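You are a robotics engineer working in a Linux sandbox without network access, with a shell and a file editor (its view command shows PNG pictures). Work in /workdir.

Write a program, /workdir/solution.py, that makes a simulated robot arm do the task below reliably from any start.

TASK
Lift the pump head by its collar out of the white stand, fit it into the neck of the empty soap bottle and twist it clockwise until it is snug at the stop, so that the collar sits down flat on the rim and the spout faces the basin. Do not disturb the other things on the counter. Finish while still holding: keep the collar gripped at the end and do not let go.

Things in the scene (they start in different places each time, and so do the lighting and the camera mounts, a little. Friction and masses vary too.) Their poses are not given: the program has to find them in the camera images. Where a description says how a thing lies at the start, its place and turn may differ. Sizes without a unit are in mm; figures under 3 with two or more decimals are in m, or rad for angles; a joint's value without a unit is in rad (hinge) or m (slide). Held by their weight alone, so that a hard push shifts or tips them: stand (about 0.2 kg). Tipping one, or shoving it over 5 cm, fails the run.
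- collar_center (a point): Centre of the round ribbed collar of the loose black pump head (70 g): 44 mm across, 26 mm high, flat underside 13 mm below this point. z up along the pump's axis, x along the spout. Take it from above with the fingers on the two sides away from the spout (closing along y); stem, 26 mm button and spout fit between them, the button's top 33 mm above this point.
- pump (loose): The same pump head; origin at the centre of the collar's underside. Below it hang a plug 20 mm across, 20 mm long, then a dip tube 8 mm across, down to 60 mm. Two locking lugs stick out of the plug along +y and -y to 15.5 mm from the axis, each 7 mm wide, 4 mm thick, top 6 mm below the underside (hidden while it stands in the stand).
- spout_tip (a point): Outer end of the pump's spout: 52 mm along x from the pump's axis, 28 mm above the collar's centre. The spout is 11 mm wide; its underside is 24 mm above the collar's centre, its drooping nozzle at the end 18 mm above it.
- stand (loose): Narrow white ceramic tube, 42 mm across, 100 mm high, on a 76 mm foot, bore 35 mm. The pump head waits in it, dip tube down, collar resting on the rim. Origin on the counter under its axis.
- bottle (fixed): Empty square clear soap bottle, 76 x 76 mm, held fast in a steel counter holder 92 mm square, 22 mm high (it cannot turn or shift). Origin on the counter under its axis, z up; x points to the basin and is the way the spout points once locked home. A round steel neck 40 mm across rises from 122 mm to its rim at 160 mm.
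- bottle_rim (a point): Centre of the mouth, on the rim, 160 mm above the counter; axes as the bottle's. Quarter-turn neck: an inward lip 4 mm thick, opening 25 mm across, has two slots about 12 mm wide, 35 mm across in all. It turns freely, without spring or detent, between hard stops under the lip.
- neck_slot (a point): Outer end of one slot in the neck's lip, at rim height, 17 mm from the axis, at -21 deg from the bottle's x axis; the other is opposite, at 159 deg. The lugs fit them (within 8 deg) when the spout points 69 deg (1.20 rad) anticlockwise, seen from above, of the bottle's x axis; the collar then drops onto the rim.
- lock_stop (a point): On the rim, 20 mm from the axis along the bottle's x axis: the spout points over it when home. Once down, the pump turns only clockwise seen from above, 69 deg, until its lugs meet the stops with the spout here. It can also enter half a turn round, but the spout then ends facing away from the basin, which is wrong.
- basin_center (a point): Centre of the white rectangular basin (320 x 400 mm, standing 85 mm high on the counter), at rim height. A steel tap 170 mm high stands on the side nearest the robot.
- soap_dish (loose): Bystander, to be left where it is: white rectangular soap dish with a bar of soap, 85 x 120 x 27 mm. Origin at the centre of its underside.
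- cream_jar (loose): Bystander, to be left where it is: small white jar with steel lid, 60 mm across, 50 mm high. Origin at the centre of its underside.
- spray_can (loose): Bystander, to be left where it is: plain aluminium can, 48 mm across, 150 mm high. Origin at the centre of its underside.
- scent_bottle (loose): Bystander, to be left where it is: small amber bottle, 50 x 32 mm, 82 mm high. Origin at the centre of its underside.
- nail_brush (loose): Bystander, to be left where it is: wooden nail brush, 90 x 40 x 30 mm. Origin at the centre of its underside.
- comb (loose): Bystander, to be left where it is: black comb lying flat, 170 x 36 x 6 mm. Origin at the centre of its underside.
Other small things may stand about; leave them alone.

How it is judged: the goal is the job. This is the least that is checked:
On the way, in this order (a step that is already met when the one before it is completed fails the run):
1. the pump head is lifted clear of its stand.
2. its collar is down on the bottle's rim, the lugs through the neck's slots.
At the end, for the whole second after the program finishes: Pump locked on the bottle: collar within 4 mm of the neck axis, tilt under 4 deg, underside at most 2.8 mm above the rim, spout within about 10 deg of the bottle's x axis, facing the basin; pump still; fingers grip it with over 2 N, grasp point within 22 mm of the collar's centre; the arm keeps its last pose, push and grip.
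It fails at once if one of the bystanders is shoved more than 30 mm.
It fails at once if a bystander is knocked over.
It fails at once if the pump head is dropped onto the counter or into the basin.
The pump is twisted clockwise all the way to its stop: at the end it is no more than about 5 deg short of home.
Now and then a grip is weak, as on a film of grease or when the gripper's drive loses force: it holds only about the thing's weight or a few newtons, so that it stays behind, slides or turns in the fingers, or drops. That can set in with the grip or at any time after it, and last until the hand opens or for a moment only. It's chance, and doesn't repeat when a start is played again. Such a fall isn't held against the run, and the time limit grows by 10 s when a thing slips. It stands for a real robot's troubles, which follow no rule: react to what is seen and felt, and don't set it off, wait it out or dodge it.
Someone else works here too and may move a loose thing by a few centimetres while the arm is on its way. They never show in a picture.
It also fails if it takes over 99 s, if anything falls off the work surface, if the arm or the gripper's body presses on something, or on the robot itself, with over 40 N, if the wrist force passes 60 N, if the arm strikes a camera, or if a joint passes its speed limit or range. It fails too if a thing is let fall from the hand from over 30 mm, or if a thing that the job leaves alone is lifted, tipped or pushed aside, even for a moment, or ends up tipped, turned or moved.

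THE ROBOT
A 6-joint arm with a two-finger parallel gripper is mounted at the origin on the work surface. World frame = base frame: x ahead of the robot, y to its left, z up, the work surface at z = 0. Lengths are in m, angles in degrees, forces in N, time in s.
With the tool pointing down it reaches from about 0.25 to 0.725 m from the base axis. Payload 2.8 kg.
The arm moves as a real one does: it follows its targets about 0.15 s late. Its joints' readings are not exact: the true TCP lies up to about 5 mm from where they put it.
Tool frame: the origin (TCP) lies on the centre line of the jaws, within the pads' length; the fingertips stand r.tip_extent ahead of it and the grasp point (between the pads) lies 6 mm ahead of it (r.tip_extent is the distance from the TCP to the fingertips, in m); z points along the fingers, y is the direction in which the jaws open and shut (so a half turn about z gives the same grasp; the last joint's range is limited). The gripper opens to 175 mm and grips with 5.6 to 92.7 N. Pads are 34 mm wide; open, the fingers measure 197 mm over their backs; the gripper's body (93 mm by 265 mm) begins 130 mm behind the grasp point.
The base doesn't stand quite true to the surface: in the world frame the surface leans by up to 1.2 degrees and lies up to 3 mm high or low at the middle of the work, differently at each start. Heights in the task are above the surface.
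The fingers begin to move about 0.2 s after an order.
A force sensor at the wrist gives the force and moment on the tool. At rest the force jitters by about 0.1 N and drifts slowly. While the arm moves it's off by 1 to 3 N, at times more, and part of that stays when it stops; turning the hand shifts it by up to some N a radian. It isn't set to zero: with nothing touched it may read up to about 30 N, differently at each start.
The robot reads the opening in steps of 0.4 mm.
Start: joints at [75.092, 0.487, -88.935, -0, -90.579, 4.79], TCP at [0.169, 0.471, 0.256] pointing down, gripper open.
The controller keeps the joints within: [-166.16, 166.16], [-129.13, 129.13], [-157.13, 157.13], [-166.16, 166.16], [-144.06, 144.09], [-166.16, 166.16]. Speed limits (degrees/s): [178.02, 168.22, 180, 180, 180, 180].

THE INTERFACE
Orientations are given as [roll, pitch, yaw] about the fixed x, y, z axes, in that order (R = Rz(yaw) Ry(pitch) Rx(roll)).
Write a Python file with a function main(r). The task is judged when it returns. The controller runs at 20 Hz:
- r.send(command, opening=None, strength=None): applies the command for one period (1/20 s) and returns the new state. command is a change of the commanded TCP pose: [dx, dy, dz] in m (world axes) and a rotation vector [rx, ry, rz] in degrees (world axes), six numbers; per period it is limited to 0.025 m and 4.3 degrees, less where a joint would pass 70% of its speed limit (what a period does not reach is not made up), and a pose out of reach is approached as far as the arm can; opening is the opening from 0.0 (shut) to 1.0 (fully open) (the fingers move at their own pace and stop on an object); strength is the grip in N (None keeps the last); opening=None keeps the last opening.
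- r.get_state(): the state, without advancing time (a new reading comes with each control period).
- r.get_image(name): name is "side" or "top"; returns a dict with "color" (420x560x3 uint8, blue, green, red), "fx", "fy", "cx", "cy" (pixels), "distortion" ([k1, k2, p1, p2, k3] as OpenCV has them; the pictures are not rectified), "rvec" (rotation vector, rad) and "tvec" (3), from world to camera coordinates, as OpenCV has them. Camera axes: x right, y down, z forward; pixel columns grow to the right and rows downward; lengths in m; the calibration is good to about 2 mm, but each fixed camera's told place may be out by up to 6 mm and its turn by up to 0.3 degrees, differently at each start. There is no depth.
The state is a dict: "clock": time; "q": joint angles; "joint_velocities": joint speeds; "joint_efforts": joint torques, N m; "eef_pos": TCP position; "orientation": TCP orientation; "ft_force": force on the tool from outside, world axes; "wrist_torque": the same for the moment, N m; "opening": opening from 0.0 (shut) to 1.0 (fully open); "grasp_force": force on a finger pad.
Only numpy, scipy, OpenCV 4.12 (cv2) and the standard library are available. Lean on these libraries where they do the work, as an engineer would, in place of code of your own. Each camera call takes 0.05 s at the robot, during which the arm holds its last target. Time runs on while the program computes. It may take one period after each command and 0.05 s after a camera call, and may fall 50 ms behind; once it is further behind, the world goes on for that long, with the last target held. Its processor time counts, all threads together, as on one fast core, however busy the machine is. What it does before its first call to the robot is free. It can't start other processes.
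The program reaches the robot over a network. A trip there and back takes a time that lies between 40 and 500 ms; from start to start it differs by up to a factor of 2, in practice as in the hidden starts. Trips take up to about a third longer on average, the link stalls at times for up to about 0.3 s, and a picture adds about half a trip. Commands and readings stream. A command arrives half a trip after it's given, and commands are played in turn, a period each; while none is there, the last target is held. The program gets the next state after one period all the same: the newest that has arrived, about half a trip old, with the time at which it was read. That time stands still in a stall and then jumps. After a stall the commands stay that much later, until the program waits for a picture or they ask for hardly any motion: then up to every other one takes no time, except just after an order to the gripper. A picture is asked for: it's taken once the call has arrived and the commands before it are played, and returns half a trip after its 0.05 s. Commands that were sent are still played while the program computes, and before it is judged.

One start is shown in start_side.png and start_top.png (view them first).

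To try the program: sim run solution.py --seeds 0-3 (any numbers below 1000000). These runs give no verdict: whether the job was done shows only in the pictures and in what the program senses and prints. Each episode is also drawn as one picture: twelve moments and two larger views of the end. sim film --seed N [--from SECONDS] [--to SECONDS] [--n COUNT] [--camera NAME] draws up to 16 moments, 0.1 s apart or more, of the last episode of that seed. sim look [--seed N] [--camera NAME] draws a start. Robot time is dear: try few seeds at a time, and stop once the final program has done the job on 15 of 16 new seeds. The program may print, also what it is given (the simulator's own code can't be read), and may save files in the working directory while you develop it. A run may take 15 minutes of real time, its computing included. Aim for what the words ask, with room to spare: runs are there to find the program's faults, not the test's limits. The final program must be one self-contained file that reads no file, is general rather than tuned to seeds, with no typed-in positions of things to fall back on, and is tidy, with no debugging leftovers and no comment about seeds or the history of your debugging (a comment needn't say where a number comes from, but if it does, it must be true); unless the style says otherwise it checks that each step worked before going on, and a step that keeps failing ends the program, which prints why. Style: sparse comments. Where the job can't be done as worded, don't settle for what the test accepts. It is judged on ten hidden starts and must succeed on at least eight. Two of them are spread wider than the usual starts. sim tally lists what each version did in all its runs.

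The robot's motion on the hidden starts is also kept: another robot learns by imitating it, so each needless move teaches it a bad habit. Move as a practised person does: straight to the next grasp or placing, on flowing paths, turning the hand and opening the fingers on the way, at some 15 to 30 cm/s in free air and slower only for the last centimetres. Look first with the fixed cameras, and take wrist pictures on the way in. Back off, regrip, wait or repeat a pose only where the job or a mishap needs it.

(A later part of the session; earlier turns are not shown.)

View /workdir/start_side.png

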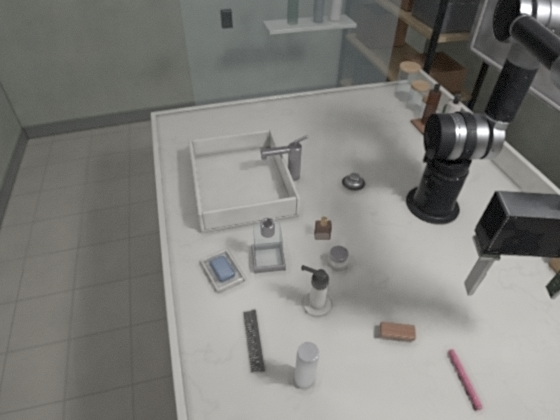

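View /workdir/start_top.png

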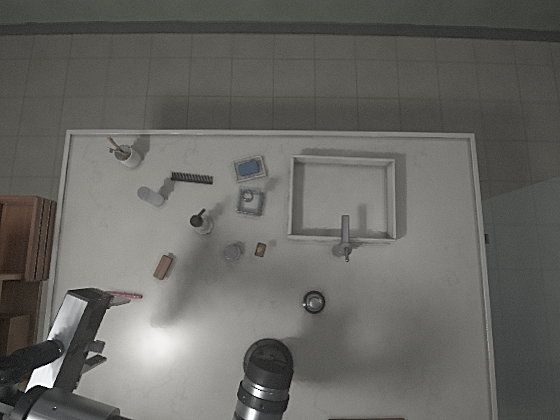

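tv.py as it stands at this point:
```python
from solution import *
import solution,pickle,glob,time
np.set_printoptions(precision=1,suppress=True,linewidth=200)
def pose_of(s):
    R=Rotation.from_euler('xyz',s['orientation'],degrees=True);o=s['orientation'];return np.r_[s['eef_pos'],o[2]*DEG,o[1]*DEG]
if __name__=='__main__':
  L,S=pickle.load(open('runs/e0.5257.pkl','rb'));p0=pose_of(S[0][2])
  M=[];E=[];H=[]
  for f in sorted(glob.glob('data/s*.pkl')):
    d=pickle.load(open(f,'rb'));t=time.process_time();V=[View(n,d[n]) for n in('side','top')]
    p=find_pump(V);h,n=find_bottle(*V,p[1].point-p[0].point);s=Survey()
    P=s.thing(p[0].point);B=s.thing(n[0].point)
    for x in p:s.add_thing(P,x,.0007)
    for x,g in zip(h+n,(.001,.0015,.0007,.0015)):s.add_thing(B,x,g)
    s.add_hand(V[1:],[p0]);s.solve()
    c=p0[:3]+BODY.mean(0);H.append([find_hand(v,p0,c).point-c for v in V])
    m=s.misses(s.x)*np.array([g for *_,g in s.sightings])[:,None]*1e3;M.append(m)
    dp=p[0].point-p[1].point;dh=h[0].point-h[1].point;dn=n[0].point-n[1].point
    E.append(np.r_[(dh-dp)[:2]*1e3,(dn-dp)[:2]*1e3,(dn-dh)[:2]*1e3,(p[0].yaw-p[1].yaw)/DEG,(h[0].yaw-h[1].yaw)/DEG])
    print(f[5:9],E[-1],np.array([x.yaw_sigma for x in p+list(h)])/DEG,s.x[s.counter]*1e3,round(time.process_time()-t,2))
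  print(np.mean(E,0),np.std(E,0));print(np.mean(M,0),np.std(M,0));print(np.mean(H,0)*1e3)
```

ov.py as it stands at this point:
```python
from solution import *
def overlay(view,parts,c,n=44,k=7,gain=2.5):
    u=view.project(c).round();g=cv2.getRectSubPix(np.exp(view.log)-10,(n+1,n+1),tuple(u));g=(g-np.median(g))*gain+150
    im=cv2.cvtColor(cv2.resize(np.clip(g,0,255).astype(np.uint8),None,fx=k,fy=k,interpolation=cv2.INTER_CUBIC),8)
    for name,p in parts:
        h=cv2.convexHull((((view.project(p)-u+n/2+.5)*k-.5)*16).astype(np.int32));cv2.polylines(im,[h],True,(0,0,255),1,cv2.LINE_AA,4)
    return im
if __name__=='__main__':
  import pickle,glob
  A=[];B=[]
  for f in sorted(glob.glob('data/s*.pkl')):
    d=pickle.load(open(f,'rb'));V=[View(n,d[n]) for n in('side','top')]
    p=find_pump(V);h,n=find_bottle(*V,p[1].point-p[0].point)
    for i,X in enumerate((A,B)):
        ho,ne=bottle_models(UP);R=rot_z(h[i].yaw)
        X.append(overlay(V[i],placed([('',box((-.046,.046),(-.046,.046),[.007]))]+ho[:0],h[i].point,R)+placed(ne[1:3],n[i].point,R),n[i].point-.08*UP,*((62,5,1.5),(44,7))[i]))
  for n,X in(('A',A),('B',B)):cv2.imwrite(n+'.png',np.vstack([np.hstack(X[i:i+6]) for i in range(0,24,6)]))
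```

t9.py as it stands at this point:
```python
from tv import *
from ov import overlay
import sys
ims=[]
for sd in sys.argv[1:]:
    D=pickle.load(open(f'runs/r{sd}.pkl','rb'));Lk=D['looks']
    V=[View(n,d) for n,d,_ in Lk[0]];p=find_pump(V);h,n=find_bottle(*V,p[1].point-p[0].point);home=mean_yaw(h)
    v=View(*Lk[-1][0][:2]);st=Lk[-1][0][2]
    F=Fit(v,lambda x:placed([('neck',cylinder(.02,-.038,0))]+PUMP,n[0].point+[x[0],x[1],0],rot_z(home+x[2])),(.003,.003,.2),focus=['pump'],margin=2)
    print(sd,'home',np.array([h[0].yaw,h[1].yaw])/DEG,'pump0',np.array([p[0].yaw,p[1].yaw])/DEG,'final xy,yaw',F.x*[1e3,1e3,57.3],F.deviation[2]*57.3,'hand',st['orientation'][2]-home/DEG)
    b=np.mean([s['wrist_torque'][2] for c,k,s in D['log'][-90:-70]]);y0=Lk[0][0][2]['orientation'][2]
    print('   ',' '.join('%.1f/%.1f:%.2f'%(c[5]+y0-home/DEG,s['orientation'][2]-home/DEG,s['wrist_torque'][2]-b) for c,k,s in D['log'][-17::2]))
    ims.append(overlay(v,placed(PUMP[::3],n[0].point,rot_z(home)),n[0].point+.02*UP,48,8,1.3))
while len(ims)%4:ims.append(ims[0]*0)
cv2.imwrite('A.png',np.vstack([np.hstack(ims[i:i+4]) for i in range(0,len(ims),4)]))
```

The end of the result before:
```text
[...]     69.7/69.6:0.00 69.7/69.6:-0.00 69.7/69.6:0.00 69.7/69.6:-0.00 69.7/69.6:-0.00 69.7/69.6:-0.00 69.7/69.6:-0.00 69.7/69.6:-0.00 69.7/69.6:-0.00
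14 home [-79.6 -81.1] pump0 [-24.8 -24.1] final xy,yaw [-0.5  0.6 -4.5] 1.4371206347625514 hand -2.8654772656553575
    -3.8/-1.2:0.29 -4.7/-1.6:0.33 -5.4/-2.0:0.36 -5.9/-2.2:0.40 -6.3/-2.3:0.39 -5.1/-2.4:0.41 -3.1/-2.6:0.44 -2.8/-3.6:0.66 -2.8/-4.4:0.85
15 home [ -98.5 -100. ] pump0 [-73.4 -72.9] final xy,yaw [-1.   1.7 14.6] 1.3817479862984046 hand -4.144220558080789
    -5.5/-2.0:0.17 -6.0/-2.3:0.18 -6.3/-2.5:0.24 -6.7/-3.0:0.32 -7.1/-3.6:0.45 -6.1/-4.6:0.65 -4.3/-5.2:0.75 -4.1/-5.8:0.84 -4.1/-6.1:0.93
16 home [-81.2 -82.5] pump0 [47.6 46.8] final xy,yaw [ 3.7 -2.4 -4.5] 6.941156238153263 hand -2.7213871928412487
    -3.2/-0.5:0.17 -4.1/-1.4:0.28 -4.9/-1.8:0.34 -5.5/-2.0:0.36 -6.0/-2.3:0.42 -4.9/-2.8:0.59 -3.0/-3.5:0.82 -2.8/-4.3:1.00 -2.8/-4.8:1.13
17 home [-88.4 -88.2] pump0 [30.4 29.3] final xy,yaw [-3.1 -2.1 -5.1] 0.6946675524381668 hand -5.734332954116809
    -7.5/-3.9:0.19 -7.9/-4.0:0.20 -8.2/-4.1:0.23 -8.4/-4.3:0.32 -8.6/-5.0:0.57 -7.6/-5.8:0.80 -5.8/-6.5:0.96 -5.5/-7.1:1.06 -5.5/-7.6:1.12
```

```bash
cd /workdir; cat > replay.py <<'E'
from tv import *
def load(sd):
    D=pickle.load(open(f'runs/r{sd}.pkl','rb'));return D,[([View(n,d) for n,d,_ in g],[pose_of(s) for *_,s in g],g[0][2]) for g in D['looks']]
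def base(Lk,sig=(.0006,.001,.0018,.0006,.001)):
    V,ps,_=Lk[0];p=find_pump(V);h,n=find_bottle(*V,p[1].point-p[0].point);s=Survey();P=s.thing(p[0].point);B=s.thing(n[0].point)
    for x in p:s.add_thing(P,x,sig[0])
    for x,g in zip(h+n,sig[1:]):s.add_thing(B,x,g)
    s.add_hand(V,ps);s.solve();return s,P,B,p,h
def cases(sd):
    D,Lk=load(sd);s,*_=base(Lk);out=[]
    for V,ps,st in Lk[1:]:
        e=s.add_hand(V,ps);s.solve()
        if st['grasp_force']>5:out.append((V[0],np.r_[s.apparent(V[0],ps[0][:3]+s.x[e]),ps[0][3:]]))
    return out
E
cat > t10.py <<'E'
from replay import *
from ov import overlay
C={sd:cases(sd) for sd in [1,2]+list(range(4,18))}
pickle.dump(C,open('cases.pkl','wb'))
hold=Hold(-.0002,-.0216,0,0)
for name,idx in(('A',lambda sd:0),('B',lambda sd:{11:1,13:1}.get(sd,-1))):
    ims=[]
    for sd,c in C.items():
        v,ap=c[idx(sd)];parts=[('',box(*x.T)) for x in hand_solids(COLLAR)[:2]]+placed(PUMP[::3],*held_pose(hold))
        im=overlay(v,placed(parts,ap[:3],hand_axes(ap)),ap[:3]+.005*UP,48,8,1.2);cv2.putText(im,str(sd),(5,25),0,.8,(0,255,255),2);ims.append(im)
    cv2.imwrite(name+'.png',np.vstack([np.hstack(ims[i:i+4]) for i in range(0,16,4)]))
E
OPENBLAS_NUM_THREADS=1 python3 t10.py
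```

View /workdir/A.png

View /workdir/B.png

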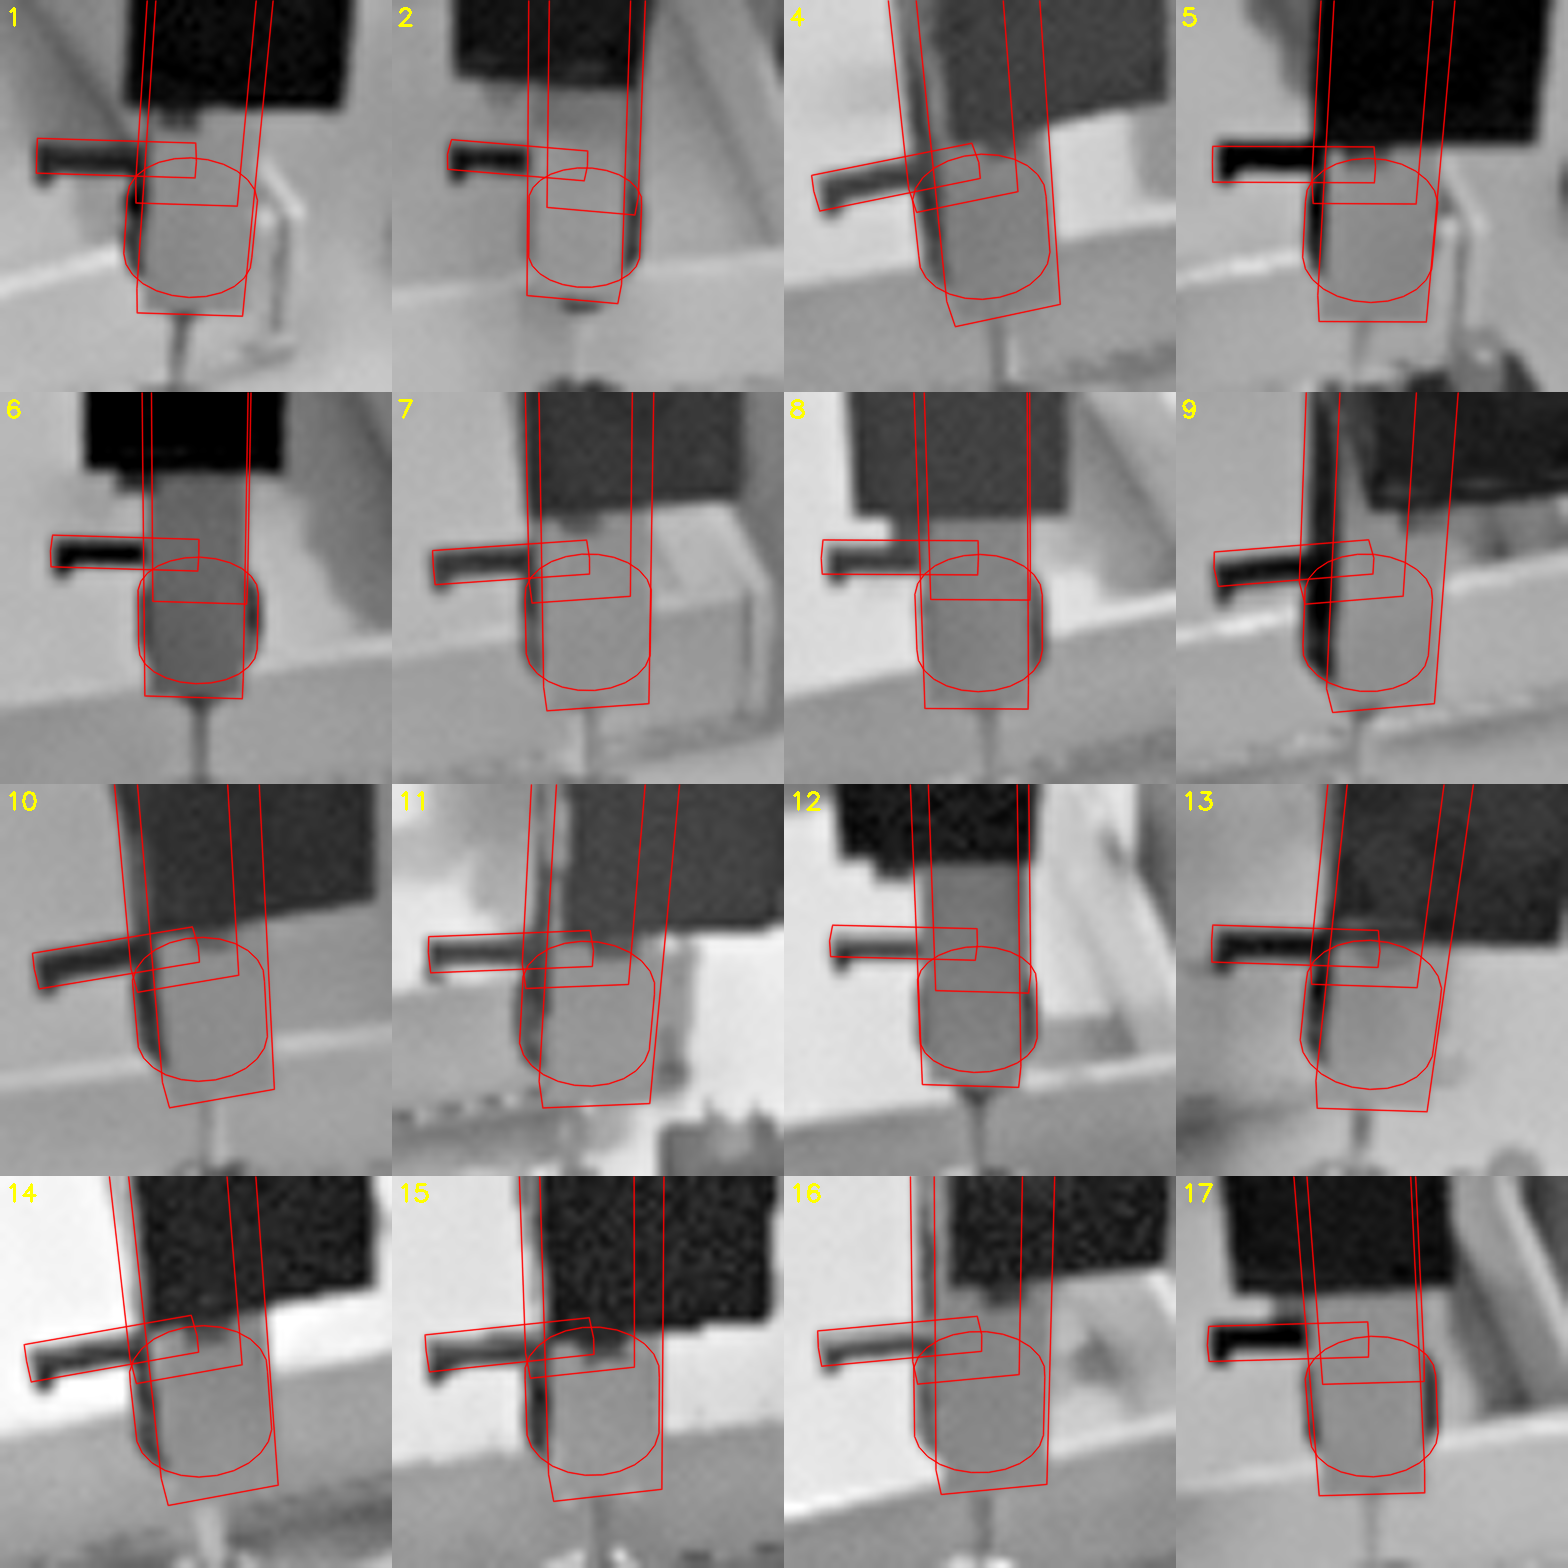

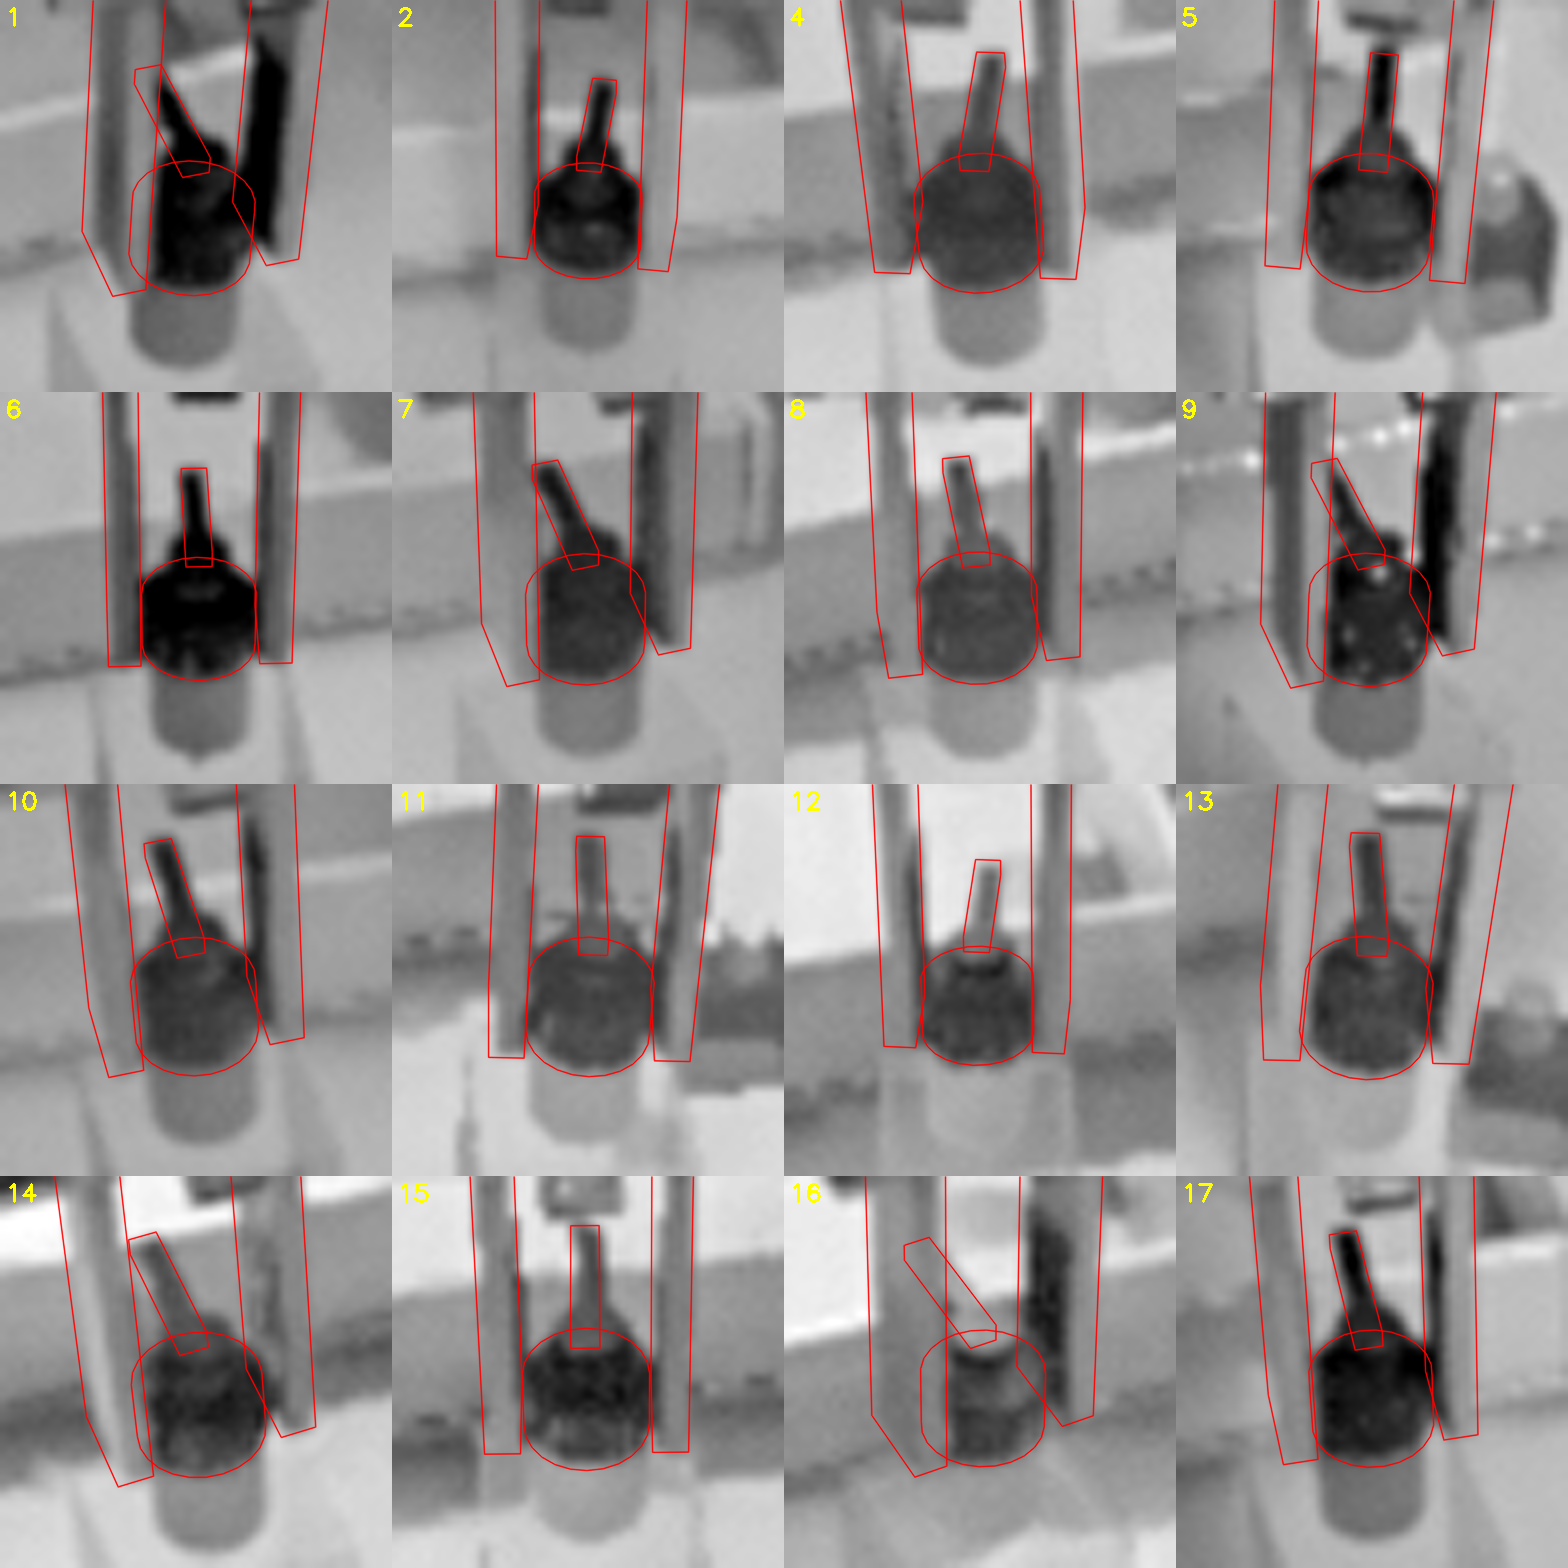

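```bash
cd /workdir; cat > t11.py <<'E'
from replay import *
from ov import overlay
import copy,sys
SD=[1,2]+list(range(4,18))
T={};ims=[]
for sd in SD:
    D,Lk=load(sd);V,ps,_=Lk[0];p=find_pump(V);h,n=find_bottle(*V,p[1].point-p[0].point)
    i2=[i for i,l in enumerate(Lk) if l[2]['grasp_force']>5][0];t2=Lk[i2][2]['clock']
    L=[s for c,k,s in D['log']];g=[s for s in L if s['clock']<t2 and s['grasp_force']>50 and s['eef_pos'][2]<.14]
    zg=min(s['eef_pos'][2] for s in g[-25:])
    A=[s for s in L if s['clock']>t2+1.2];f0=np.median([s['ft_force'][2] for s in A[:30]]);c=next(s for s in A if s['ft_force'][2]-f0>3)
    d=c['eef_pos'][2]-zg-.06;d-=round(d/.01)*.01 if d>.008 else 0
    if sd in(7,12,17):d=c['eef_pos'][2]-zg-.08
    T[sd]=(Lk,p,h,n,i2,d)
    R=rot_z(h[1].yaw)
    ims.append(overlay(V[1],placed([('',box((-.046,.046),(-.046,.046),[.007]))],h[1].point,R)+placed(bottle_models(UP)[1][1:3],n[1].point,R),n[1].point-.08*UP,44,7));cv2.putText(ims[-1],str(sd),(5,25),0,.8,(0,255,255),2)
cv2.imwrite('A.png',np.vstack([np.hstack(ims[i:i+4]) for i in range(0,16,4)]))
def ev(sig=(.0006,.0006,.001,.0018,.0006,.001),use=((0,1),(0,1),(0,1)),es=.001,cs=1,hs=1):
    R=[];Y=[]
    for sd,(Lk,p,h,n,i2,d) in T.items():
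        s=Survey();s.sigma[:12]*=cs;P=s.thing(p[0].point);B=s.thing(n[0].point)
        for x,g in zip(p,sig):s.add_thing(P,x,g)
        for x,g in zip(h+n,sig[2:]):s.add_thing(B,x,g)
        E=[]
        for l,u in zip((Lk[0],Lk[i2-1],Lk[i2]),use):
            k=len(s.sightings);e=s.add_hand([l[0][i] for i in u],[l[1][i] for i in u]);s.sigma[e]=es
            s.sightings[k:]=[(a,b,c,g/hs) for a,b,c,g in s.sightings[k:]];s.solve();E.append(e)
            if len(E)==2:pz1=(s.place(P,.1)-s.x[e])[2]
        pz=(s.place(P,.1)-s.x[E[1]])[2];b=s.place(B,.16)-s.x[E[2]];R.append([d-(b[2]-pz1-.06),d-(b[2]-pz-.06)]);Y.append(b[1])
    return np.array(R)*1e3,np.array(Y)*1e3
R,Y0=ev();print(R.T)
for nm,k in dict(base={},notop2=dict(use=((0,1),(0,1),(0,))),notop1=dict(use=((0,1),(0,),(0,1))),no0=dict(use=((),(0,1),(0,1))),notop12=dict(use=((0,1),(0,),(0,))),noholder=dict(sig=(.0006,.0006,.01,.02,.0006,.001)),norimtop=dict(sig=(.0006,.0006,.001,.001,.0006,.02)),es05=dict(es=.0004),es2=dict(es=.002),cs=dict(cs=.6),hs=dict(hs=2),pump=dict(sig=(.0004,.0004,.001,.001,.0004,.0006))).items():
    R,Y=ev(**k);print(nm,'%.2f %.2f | %.2f %.2f'%(*R.mean(0),*R.std(0)),(Y-Y0))
E
OPENBLAS_NUM_THREADS=1 python3 t11.py
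```

View /workdir/A.png

```text
[[-0.2  0.5  1.  -2.2 -0.  -2.2 -2.3  0.3 -1.   1.5 -1.9  1.1  1.2  0.9 -0.1 -2.3]
 [-0.3  2.   1.  -1.8 -0.1 -2.1 -1.9  0.8 -1.1  0.9 -1.8  1.3  1.3  0.5  0.2 -2. ]]
base -0.35 -0.19 | 1.36 1.36 [0. 0. 0. 0. 0. 0. 0. 0. 0. 0. 0. 0. 0. 0. 0. 0.]
notop2 -0.70 -0.62 | 1.54 1.56 [ 0.7 -1.9  0.3  1.4  0.5  1.7 -0.8  0.3  0.5  0.6  2.   0.6  1.8  1.5  0.7  0.5]
notop1 -0.02 -0.05 | 1.54 1.29 [-0.1  0.2 -0.3 -0.5  0.  -0.2 -0.2 -0.2 -0.2 -0.1  0.2 -0.  -0.3 -0.3 -0.3 -0.2]
no0 -0.04 -0.05 | 1.48 1.38 [-0.1 -0.4 -0.9 -1.1 -0.9 -0.4 -1.1 -0.6 -0.4 -0.2 -0.3 -0.2 -0.3 -0.4 -0.5 -0.7]
notop12 -0.50 -0.34 | 1.43 1.43 [ 1.3 -2.3 -0.1 -0.3  1.6  0.6 -1.   0.5 -0.9  1.8  2.4  0.9  2.1  1.2  0.1  1.3]
noholder -0.24 -0.09 | 1.34 1.27 [-0.1  0.2  0.1  0.1 -0.   0.1 -0.1  0.   0.   0.1 -0.   0.2 -0.1  0.  -0.1  0.1]
norimtop -0.39 -0.29 | 1.64 1.51 [ 0.1  0.6 -0.4 -1.3  0.4  0.   0.7 -0.  -1.  -0.3  1.6 -1.   0.5  0.1  0.3  0.3]
es05 -0.27 -0.16 | 1.35 1.27 [0.1 0.2 0.1 0.2 0.1 0.4 0.4 0.3 0.1 0.  0.5 0.4 0.4 0.2 0.2 0.2]
es2 0.05 0.17 | 1.61 1.53 [ 0.  -0.1 -0.9 -0.1 -0.4 -0.5 -0.  -0.3 -0.1  0.  -0.3 -0.3 -0.3 -0.3 -0.3 -0.2]
cs -0.16 -0.13 | 1.64 1.52 [-0.1  0.1 -0.7 -0.4 -0.2 -0.  -0.3 -0.4 -0.  -0.3  0.   0.  -0.4 -0.4 -0.7 -0.1]
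hs -0.12 -0.10 | 1.32 1.27 [ 0.1 -0.2 -0.2 -0.3 -0.2  0.1 -0.4 -0.1 -0.2 -0.1  0.3  0.3  0.1 -0.2 -0.7 -0.3]
pump -0.11 -0.03 | 1.31 1.33 [ 0.  -0.1 -0.  -0.1 -0.  -0.1  0.   0.  -0.1 -0.   0.2 -0.  -0.  -0.   0.  -0.1]
```

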